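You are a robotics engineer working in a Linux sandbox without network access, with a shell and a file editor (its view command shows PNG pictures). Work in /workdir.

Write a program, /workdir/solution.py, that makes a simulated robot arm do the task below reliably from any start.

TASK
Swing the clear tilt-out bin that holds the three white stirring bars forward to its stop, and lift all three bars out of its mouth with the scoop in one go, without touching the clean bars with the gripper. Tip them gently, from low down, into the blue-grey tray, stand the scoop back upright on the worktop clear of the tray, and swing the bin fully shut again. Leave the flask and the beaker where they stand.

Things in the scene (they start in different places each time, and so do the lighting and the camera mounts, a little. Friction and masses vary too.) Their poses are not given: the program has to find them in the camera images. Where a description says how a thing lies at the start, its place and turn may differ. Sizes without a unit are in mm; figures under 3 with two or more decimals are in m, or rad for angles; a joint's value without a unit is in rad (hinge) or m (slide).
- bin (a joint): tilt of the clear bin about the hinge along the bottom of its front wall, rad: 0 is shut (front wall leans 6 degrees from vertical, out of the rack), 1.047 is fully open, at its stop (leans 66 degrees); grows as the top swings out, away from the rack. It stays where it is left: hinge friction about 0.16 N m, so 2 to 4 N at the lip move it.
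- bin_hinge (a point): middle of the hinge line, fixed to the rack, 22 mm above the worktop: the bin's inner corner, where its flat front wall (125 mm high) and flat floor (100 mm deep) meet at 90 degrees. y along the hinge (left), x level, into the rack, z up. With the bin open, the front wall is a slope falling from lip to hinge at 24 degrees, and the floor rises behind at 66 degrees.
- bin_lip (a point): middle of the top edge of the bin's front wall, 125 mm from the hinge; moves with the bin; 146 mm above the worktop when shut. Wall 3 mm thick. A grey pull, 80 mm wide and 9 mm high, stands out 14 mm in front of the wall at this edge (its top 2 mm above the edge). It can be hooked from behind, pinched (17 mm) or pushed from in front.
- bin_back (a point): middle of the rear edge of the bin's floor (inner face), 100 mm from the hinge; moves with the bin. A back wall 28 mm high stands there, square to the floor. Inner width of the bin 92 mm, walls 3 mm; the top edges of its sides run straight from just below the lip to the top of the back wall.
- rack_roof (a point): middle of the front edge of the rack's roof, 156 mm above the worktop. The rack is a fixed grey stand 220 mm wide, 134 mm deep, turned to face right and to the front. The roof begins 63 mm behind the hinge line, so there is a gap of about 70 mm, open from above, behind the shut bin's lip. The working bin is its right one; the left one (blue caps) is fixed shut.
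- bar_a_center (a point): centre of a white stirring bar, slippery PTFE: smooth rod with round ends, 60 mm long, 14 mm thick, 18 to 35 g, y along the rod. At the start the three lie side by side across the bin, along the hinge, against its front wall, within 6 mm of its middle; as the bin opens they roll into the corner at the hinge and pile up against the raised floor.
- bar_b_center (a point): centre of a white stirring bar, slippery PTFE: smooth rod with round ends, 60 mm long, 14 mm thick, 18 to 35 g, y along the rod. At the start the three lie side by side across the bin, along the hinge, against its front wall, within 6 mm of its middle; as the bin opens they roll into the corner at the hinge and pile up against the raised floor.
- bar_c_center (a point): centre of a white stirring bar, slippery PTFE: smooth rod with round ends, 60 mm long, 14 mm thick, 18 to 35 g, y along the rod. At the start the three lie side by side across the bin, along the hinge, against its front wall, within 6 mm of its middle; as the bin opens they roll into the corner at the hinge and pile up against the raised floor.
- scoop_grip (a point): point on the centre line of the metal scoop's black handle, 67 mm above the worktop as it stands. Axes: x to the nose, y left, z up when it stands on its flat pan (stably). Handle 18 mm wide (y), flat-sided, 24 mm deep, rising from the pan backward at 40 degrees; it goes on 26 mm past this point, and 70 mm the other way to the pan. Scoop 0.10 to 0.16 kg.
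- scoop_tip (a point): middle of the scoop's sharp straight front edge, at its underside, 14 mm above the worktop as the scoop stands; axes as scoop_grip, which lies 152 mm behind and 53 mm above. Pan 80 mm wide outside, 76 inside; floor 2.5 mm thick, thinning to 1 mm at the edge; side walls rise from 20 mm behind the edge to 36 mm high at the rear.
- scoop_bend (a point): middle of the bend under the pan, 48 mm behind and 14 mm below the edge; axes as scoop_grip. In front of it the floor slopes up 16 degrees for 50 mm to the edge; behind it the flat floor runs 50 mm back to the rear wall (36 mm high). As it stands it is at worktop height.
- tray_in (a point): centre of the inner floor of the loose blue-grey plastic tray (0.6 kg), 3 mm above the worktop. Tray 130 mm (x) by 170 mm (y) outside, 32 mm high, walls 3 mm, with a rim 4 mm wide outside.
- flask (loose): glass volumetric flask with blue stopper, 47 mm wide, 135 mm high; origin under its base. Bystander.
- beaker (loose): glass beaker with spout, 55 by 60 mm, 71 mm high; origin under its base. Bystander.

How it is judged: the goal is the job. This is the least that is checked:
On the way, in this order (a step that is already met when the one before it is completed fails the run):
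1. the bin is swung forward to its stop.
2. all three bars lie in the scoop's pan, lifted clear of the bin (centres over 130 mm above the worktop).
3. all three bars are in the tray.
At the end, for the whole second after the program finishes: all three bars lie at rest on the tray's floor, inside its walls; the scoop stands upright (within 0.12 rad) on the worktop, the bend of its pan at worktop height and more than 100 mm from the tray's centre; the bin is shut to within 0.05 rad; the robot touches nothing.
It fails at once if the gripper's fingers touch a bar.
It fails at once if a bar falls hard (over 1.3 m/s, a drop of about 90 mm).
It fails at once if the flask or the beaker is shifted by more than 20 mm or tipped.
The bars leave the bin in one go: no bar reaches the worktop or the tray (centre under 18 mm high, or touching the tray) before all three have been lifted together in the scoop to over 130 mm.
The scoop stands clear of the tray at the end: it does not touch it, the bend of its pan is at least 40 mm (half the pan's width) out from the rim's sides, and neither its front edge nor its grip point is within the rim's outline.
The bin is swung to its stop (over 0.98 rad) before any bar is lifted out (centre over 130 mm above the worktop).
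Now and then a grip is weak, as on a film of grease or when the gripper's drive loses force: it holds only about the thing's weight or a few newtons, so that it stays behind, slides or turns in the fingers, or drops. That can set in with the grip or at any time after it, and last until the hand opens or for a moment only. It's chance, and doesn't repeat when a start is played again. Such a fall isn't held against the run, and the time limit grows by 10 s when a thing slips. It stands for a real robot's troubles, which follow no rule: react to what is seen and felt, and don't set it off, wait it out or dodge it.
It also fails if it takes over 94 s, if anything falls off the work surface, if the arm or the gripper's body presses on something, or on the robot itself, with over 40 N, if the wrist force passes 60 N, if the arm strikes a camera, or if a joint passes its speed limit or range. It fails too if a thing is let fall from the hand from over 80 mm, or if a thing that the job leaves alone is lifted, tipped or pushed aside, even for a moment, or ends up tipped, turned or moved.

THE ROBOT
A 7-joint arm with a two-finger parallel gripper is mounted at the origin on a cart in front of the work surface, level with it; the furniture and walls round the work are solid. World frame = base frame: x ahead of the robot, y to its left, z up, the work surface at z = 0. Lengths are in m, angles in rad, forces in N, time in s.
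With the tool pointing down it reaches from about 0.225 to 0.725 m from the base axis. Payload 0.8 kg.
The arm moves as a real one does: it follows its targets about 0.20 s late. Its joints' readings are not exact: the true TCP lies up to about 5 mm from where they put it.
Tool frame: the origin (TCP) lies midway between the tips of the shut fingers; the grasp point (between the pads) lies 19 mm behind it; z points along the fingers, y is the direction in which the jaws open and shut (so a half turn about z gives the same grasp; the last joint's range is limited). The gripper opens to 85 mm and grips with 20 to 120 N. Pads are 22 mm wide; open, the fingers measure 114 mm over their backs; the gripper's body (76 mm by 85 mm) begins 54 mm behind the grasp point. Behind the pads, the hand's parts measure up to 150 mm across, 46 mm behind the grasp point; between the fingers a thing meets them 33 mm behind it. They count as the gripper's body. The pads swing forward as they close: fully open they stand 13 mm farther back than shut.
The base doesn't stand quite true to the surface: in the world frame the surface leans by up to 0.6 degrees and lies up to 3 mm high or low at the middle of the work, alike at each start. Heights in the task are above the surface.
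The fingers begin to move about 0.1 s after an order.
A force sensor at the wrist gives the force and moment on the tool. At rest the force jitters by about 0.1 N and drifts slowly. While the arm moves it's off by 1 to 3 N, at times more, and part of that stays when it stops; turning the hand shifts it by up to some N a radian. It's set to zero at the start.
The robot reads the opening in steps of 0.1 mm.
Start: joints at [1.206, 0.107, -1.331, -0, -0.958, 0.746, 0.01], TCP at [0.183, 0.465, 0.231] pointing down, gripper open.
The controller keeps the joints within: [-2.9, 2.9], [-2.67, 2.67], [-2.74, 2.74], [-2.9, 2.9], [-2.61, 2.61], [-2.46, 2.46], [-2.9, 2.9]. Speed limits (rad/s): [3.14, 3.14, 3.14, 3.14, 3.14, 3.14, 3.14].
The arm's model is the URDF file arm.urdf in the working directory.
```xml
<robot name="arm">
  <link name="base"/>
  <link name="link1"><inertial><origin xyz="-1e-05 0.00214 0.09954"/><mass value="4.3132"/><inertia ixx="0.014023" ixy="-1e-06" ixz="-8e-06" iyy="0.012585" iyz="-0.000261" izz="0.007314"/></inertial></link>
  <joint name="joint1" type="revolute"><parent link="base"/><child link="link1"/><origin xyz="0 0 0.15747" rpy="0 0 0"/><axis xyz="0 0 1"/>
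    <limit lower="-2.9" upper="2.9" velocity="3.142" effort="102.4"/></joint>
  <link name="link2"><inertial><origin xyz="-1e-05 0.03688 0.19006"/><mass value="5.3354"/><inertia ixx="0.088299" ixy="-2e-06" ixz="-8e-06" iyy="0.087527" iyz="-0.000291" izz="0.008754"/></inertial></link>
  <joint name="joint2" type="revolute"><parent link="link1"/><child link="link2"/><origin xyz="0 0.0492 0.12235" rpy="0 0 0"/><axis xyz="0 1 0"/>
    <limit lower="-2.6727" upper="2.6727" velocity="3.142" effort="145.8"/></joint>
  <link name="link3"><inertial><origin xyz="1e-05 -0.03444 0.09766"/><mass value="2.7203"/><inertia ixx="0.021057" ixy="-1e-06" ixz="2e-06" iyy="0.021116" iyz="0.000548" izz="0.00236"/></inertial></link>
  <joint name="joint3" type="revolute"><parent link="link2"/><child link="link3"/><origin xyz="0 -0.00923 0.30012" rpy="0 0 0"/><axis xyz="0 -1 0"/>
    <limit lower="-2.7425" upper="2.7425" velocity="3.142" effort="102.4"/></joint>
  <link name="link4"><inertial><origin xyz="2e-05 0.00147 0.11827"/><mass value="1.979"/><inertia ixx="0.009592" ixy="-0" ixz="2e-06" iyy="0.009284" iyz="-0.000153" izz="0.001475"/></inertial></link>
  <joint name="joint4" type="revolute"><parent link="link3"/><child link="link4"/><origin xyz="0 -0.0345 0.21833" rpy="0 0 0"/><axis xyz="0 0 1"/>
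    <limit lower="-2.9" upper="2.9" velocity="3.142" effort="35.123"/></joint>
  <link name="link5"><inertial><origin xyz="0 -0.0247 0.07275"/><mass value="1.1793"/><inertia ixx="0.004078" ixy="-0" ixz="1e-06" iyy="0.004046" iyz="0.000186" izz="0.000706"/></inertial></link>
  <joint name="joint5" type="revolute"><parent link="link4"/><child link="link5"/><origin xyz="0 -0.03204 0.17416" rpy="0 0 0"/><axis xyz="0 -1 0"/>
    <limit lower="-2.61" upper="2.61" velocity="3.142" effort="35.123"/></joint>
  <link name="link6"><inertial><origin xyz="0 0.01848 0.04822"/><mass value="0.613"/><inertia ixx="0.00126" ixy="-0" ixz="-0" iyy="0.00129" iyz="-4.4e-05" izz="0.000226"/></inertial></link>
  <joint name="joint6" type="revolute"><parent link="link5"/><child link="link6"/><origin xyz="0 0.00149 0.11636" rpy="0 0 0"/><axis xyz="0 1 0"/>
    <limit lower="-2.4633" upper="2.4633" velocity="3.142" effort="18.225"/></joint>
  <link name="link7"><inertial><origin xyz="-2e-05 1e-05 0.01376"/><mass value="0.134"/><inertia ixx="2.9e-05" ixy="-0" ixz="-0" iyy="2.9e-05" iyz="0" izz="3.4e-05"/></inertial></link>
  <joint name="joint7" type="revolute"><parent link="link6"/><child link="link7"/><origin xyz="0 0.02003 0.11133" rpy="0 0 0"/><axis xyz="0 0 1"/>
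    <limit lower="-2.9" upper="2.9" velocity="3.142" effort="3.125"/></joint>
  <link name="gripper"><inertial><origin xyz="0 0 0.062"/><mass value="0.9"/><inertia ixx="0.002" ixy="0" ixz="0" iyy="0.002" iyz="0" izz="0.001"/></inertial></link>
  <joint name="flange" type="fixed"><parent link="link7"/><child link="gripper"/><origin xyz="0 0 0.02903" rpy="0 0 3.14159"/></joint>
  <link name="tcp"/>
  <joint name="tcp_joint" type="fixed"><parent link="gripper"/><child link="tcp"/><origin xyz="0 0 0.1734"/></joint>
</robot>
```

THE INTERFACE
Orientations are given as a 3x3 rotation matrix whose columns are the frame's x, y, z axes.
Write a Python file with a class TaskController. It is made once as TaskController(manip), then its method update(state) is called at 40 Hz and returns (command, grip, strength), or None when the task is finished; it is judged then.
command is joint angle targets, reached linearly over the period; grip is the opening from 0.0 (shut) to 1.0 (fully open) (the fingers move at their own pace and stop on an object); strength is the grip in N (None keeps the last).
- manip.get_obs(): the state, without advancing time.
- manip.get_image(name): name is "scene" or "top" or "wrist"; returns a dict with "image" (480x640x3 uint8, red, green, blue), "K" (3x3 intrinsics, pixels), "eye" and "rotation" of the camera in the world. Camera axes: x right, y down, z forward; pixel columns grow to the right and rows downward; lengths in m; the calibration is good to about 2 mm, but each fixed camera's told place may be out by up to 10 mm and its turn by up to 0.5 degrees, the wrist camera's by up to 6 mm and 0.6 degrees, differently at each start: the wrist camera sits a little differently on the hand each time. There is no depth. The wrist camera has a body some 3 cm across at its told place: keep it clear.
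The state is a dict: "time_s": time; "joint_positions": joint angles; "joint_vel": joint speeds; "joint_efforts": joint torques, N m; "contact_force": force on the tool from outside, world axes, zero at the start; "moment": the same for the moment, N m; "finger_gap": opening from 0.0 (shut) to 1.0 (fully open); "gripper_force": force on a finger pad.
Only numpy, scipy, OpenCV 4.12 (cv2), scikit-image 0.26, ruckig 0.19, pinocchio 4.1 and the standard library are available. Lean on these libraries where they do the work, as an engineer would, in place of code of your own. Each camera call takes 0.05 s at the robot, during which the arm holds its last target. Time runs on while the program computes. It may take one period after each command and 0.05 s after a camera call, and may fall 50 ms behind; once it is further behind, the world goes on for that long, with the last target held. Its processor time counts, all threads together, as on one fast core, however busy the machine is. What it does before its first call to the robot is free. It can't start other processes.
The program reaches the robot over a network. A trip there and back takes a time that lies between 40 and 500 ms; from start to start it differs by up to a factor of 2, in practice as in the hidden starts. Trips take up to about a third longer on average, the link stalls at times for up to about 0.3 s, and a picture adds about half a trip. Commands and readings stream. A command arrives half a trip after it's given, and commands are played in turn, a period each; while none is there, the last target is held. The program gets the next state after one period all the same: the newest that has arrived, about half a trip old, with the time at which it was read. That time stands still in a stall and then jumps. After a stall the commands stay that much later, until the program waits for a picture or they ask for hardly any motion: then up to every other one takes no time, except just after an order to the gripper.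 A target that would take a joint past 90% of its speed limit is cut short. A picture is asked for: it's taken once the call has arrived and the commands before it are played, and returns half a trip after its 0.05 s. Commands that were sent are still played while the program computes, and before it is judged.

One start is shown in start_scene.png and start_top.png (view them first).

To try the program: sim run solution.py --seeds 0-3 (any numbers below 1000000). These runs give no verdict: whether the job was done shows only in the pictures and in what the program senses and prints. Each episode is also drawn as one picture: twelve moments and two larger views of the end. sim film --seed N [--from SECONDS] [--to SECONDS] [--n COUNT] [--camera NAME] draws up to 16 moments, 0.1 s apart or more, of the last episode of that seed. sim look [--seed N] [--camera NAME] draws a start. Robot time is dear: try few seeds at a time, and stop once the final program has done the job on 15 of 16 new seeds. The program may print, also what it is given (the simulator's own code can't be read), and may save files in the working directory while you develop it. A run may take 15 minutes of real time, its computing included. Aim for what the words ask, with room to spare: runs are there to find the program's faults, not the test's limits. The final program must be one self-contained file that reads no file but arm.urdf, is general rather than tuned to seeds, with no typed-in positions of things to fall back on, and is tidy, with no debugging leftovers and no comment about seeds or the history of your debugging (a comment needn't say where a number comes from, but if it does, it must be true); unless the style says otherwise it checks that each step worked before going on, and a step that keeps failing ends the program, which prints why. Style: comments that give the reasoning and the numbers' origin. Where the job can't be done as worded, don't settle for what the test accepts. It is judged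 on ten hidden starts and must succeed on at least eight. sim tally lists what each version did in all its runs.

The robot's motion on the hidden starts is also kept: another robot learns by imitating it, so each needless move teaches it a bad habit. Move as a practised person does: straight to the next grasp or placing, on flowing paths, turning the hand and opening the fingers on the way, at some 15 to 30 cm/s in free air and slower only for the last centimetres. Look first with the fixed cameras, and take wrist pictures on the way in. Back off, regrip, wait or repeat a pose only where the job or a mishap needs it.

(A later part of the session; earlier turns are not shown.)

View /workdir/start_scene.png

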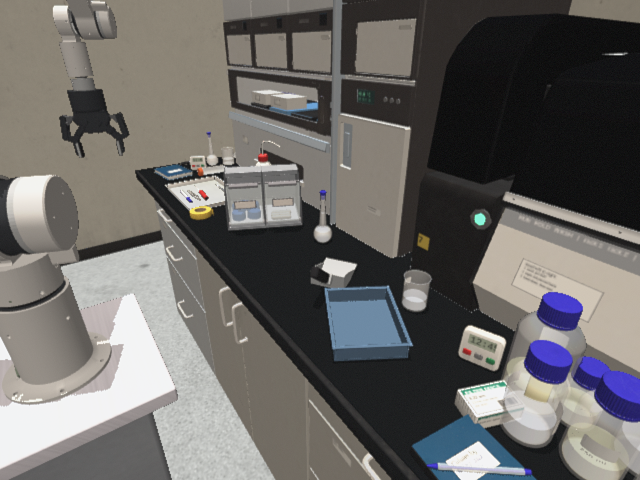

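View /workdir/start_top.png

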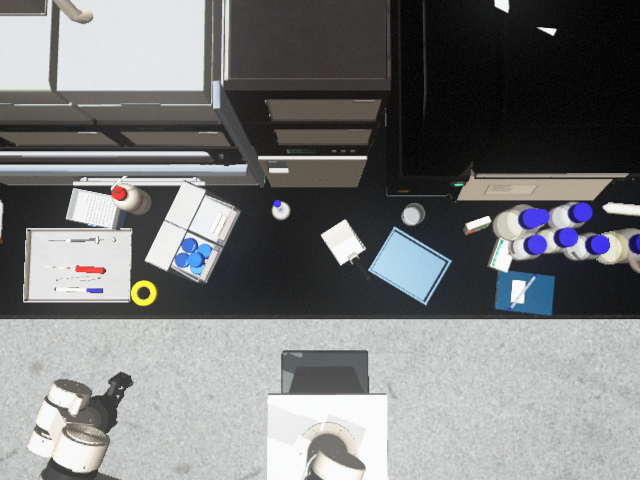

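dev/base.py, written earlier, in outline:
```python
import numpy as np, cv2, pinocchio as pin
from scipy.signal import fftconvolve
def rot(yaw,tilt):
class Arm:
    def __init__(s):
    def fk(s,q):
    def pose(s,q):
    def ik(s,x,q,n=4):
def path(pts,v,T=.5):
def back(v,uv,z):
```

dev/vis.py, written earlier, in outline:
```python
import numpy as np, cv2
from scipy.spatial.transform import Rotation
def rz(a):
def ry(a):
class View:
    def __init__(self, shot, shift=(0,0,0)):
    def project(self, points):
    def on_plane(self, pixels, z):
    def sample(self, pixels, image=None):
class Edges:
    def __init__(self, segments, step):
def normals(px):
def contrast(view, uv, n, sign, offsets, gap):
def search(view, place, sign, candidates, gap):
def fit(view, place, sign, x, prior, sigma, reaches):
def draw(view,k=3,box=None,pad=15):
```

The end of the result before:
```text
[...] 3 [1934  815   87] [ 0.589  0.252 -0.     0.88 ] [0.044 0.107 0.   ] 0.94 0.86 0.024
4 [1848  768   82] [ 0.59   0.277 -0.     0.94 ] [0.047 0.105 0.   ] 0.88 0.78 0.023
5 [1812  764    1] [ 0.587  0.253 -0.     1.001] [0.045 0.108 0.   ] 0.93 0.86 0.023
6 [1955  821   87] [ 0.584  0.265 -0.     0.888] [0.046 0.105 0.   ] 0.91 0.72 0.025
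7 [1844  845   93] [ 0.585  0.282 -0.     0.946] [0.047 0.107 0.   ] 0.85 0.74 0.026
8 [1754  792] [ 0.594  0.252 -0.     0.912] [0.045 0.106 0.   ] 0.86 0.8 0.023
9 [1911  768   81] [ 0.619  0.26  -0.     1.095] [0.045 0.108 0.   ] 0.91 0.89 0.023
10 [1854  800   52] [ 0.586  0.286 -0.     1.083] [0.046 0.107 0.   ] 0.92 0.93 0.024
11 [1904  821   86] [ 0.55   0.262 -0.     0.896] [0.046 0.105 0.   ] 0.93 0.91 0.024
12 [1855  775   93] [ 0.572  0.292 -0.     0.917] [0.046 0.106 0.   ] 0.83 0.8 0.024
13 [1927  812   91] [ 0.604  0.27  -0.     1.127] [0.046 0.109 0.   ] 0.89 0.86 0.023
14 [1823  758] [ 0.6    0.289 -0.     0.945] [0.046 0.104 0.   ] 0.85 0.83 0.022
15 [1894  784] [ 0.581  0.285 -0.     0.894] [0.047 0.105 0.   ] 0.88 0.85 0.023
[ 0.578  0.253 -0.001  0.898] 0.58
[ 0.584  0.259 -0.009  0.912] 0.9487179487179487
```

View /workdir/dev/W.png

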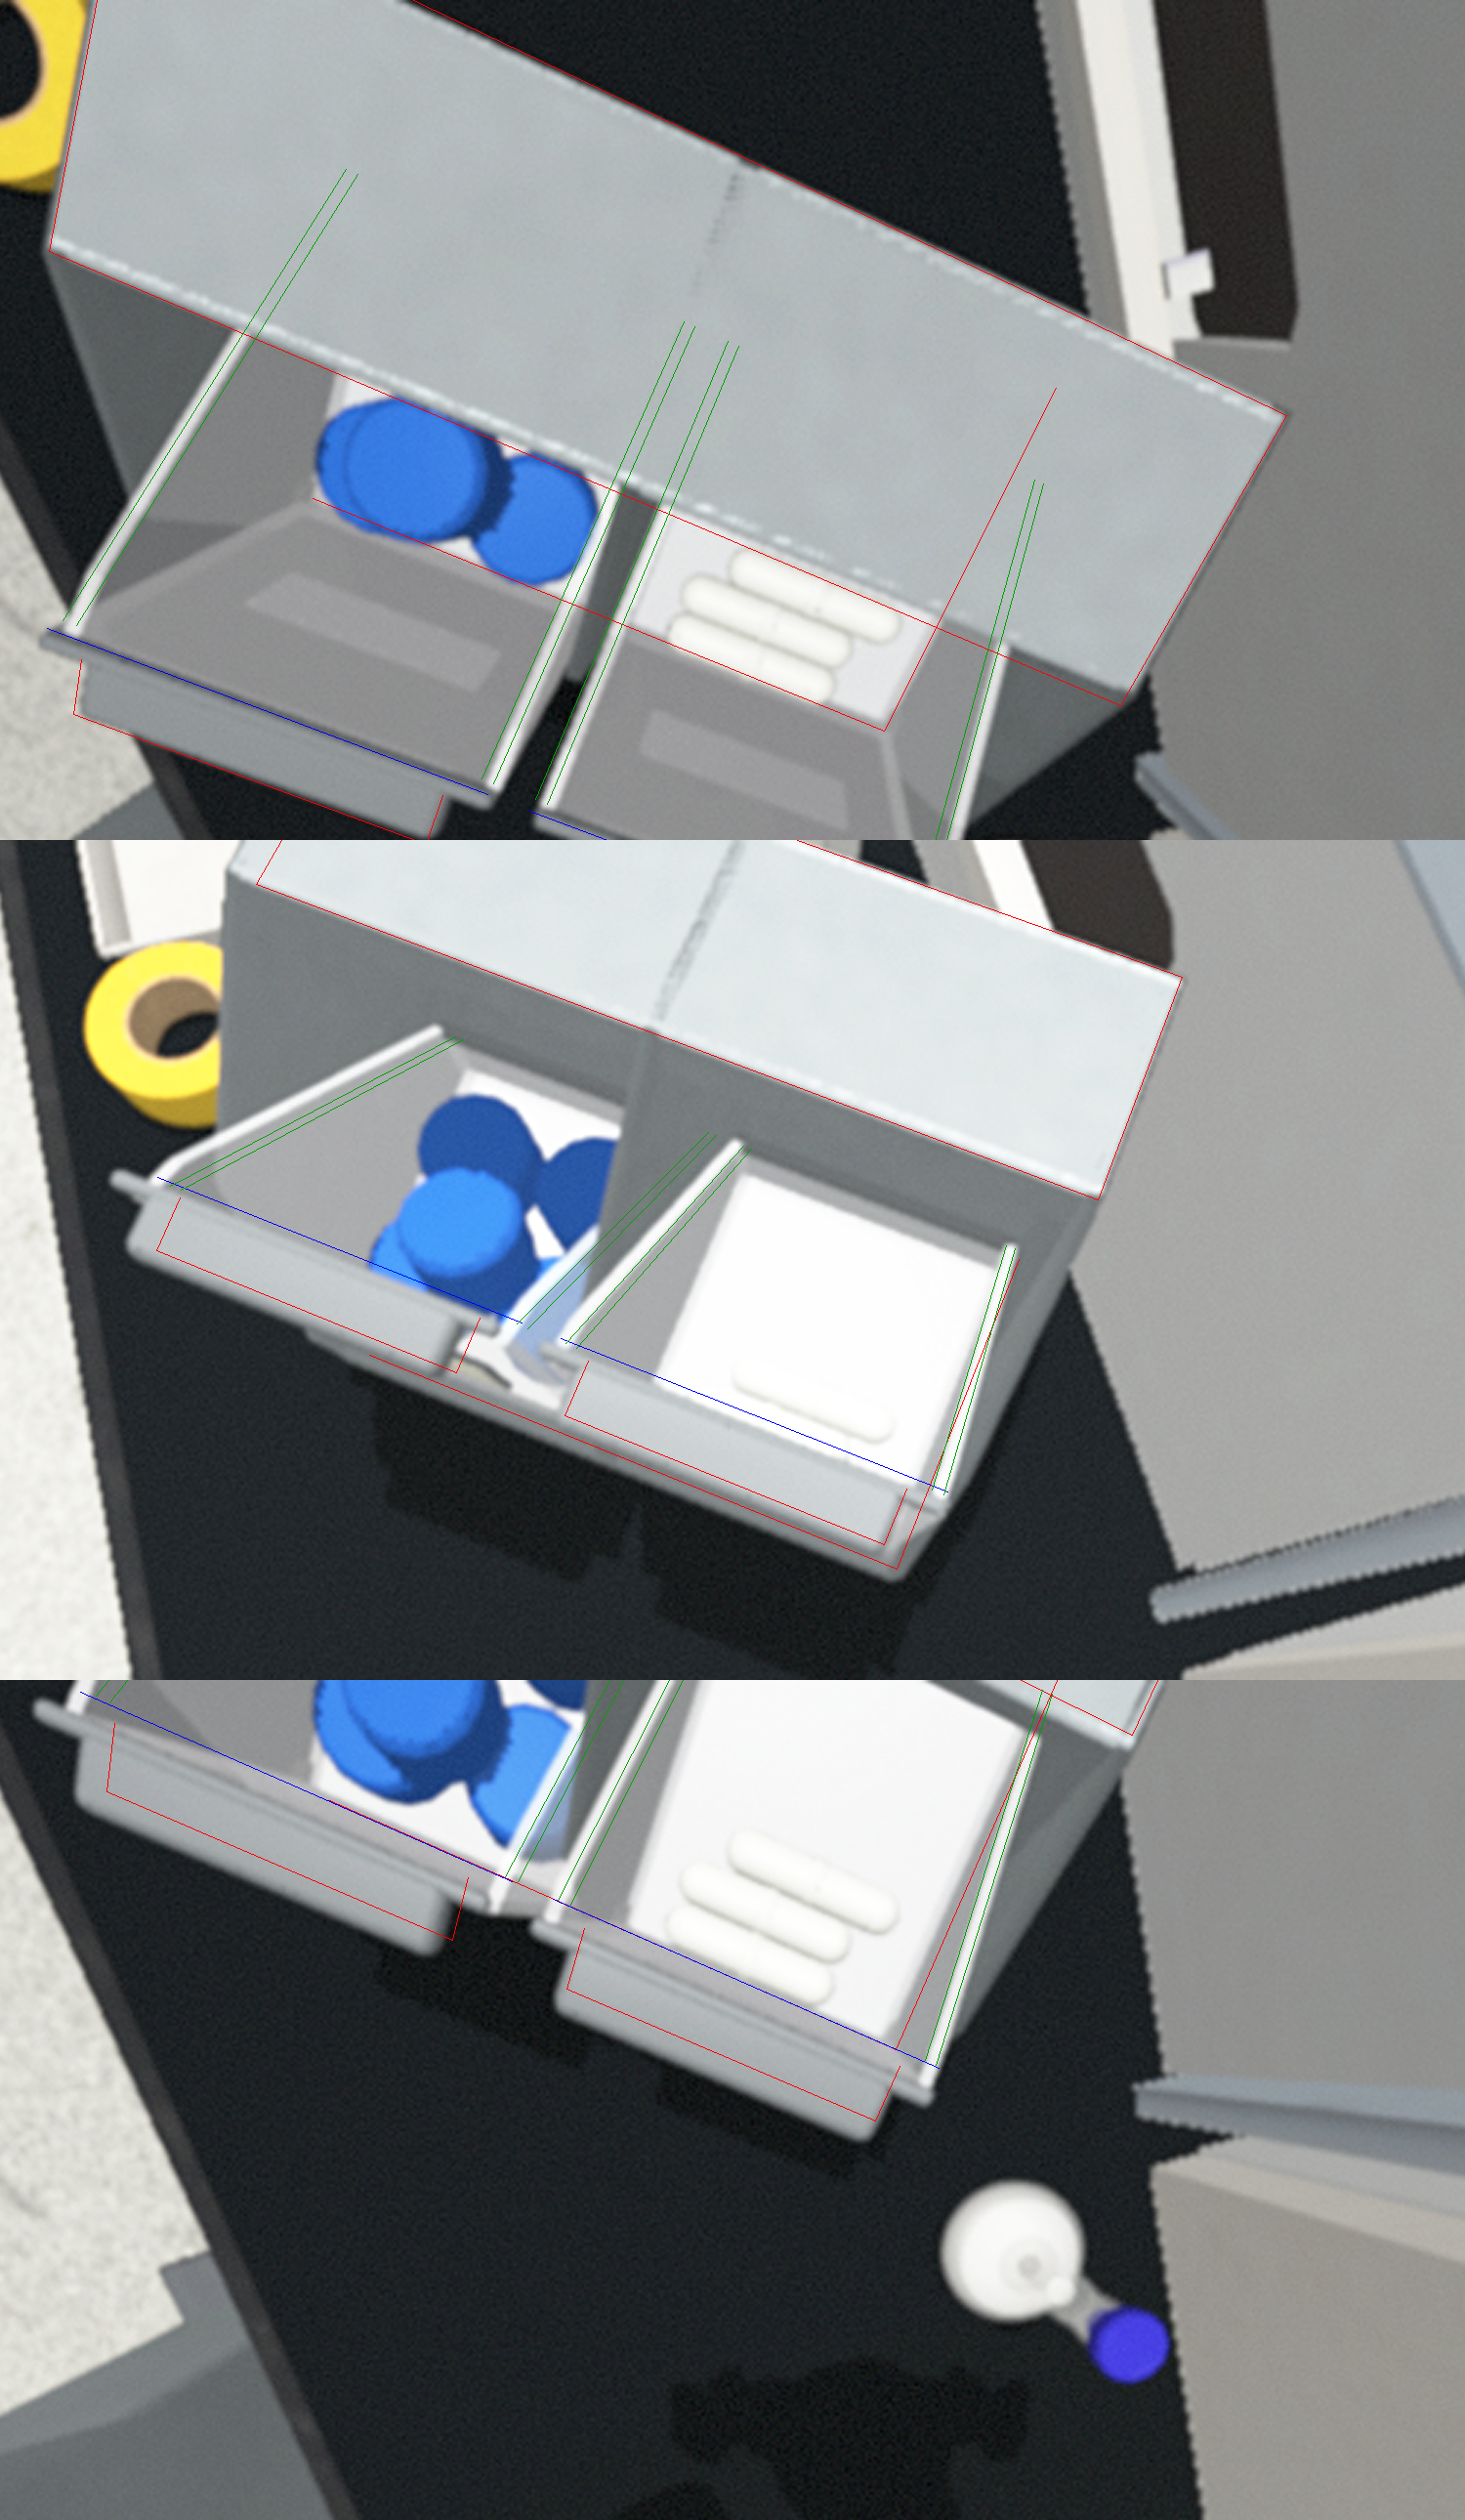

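```bash
cd /workdir; cat > dev/t3.py <<'E'
import sys,pickle,time,itertools;sys.path.insert(0,'dev')
from base import *;from vis import *
from scipy.optimize import least_squares
np.set_printoptions(suppress=True,precision=3,linewidth=170)
def binpt(u,v,y,ang=0):
    b=ang+np.radians(6);return np.array([-u*np.sin(b)+v*np.cos(b),y,22+u*np.cos(b)+v*np.sin(b)])
def seg(g,j):
    Yc,xb,xf,ua,ub,pv,pu,W,xr=g;a,b=Yc+W,Yc-W
    S=[((xr,a,156),(xr,b,156),1,25),((63,b,156),(xb,b,156),1,12)]
    if j>0:S+=[((xb,b,156),(xb,a,156),1,20),((xb,a,156),(63,a,156),1,12)]
    if j==2:S+=[((xf,a,0),(xf,b,0),1,20)]
    for y0 in (0,2*Yc):
        if j==2 and 0: continue
        S+=[(binpt(pu,pv,y0+36),binpt(pu,pv,y0-36),1,12)]
        for y,s in ((49,-1),(46,1),(-46,-1),(-49,1)):
            f=.5 if j==1 else 1
            if y0 and y<0 and j!=1: continue
            S+=[(binpt(ua,12,y+y0),binpt(ua+(ub-ua)*f,12+88*f,y+y0),s,12)]
    return S
def pts(x,j):
    r=[]
    for a,b,s,n in seg(x[4:],j):
        a,b=np.array(a),np.array(b)
        for t in (np.arange(n)+.7)/(n+.4): p=a+t*(b-a);r.append(np.r_[p*MM,(p+(b-a)/np.linalg.norm(b-a))*MM,s])
    r=np.array(r);return np.stack([r[:,:3],r[:,3:6]])@rz(x[3]).T+x[:3],r[:,6]
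l,im=pickle.load(open('dev/data/ex1.pkl','rb'))
Vs=[View(im[j],np.array([-1.63,-2.45,.6])*MM) for j in range(3)]
x0=np.r_[.578,.253,0,.898,54,126,-8,114,28,-17,123,110,63];x=x0.copy();sg=np.r_[.01,.01,.01,.1,2,3,3,4,3,1,2,1,1]
for reach in (8,5,3,2,2):
    M=[];L=[]
    for j,V in enumerate(Vs):
        fit(V,lambda x:pts(x,j)[0],pts(x,j)[1],x,x,sg*1e-5,(reach,));uv,n,sh,f,h,r=fit.dbg;M.append((uv+n*sh[:,None],n,f));L.append(draw(V,3)[:860,200:1700])
    def res(z): return np.r_[np.concatenate([((V.project(pts(z,j)[0][0])-m)*n).sum(1)[f] for j,(V,(m,n,f)) in enumerate(zip(Vs,M))]),(z-x0)/sg*.7]
    r=least_squares(res,x,loss='soft_l1',f_scale=.6,x_scale=sg);x=r.x;print(x,np.median(abs(r.fun)))
for j,V in enumerate(Vs): print(fit(V,lambda x:pts(x,j)[0],pts(x,j)[1],x,x,np.r_[sg[:4],sg[4:]*1e-4],(3,2,2))[0][:4]*1e3)
mont(L,1,'dev/W.png')
E
python3 dev/t3.py
```

View /workdir/dev/W.png

```text
[  0.581   0.255   0.001   0.91   53.853 123.55   -8.933 112.468  31.116 -16.681 125.93  108.98   63.033] 0.4049620136277353
[  0.581   0.255   0.001   0.912  53.841 123.145  -9.352 112.417  31.24  -16.223 127.673 109.126  62.723] 0.3926162945113912
[  0.581   0.255   0.001   0.912  53.841 123.092  -9.398 112.46   31.203 -16.183 127.91  109.158  62.714] 0.3994238418070135
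[  0.581   0.255   0.001   0.912  53.851 123.117  -9.399 112.434  31.201 -16.172 127.912 109.159  62.71 ] 0.40832533565054363
[  0.581   0.255   0.001   0.912  53.851 123.124  -9.395 112.439  31.167 -16.165 127.93  109.162  62.707] 0.39270435445207497
[580.482 255.135   0.035 910.306]
[581.037 255.075   0.85  909.804]
[581.29  255.505   0.298 914.071]
```

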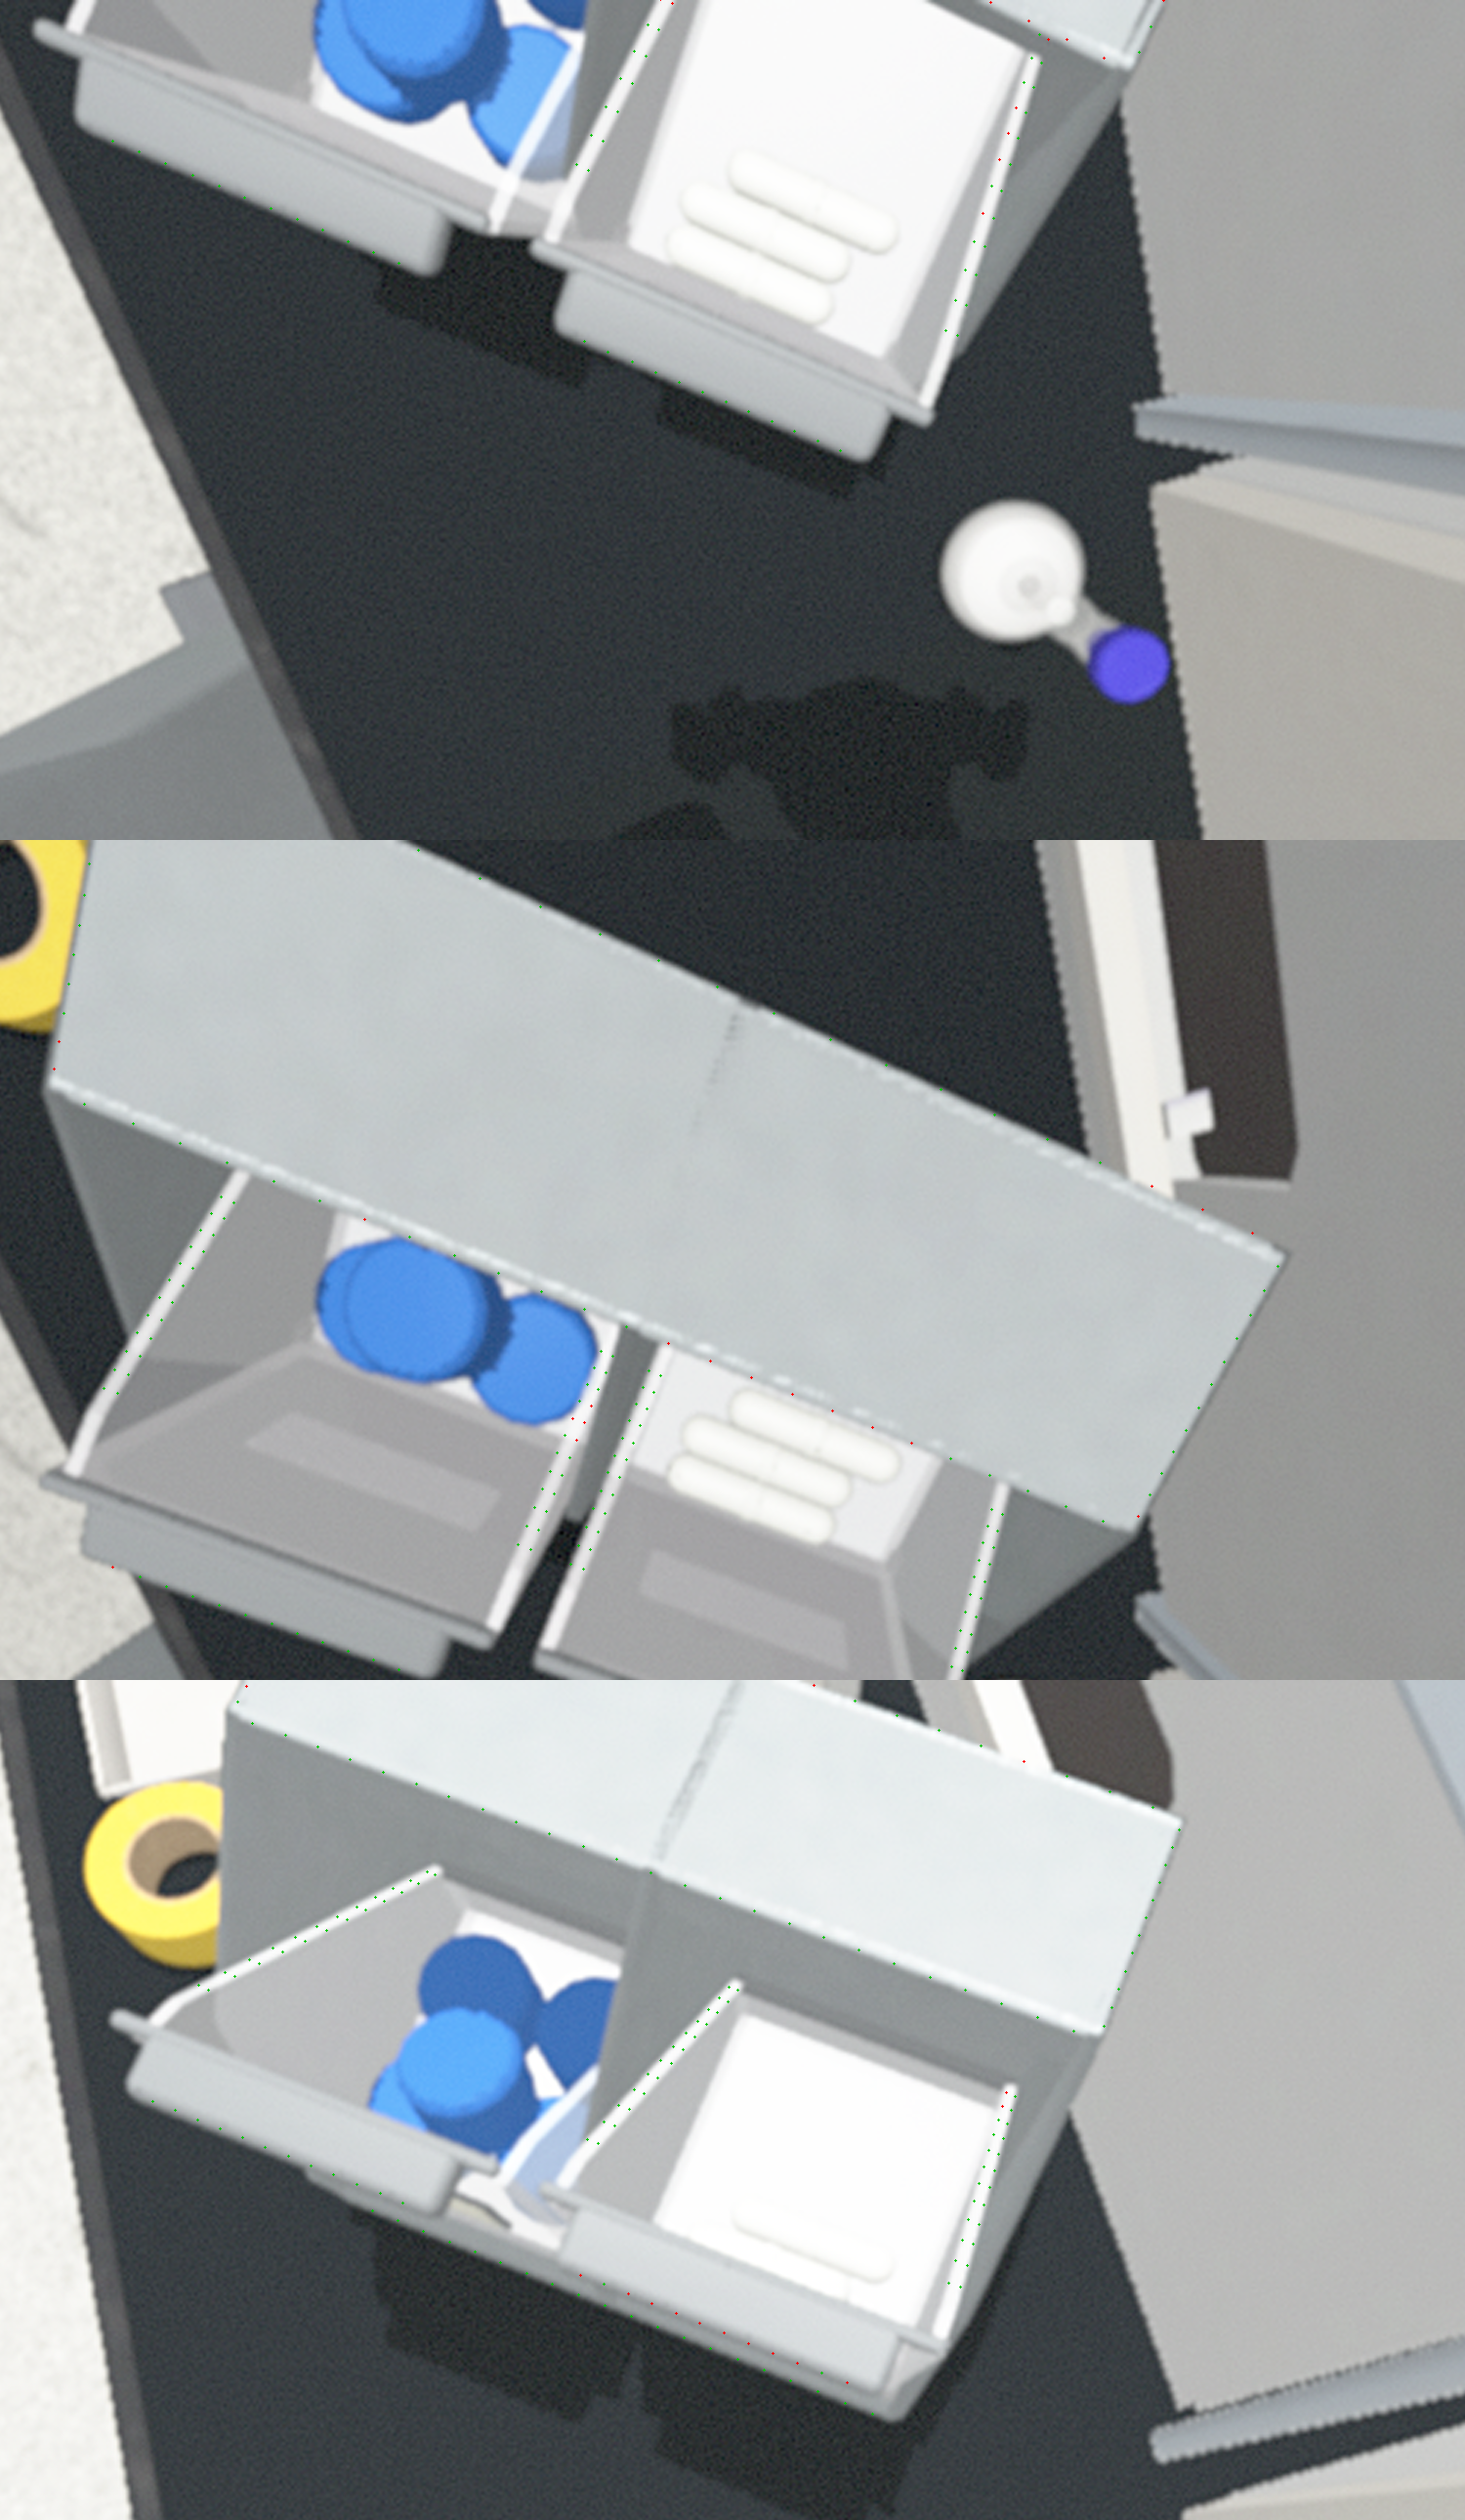

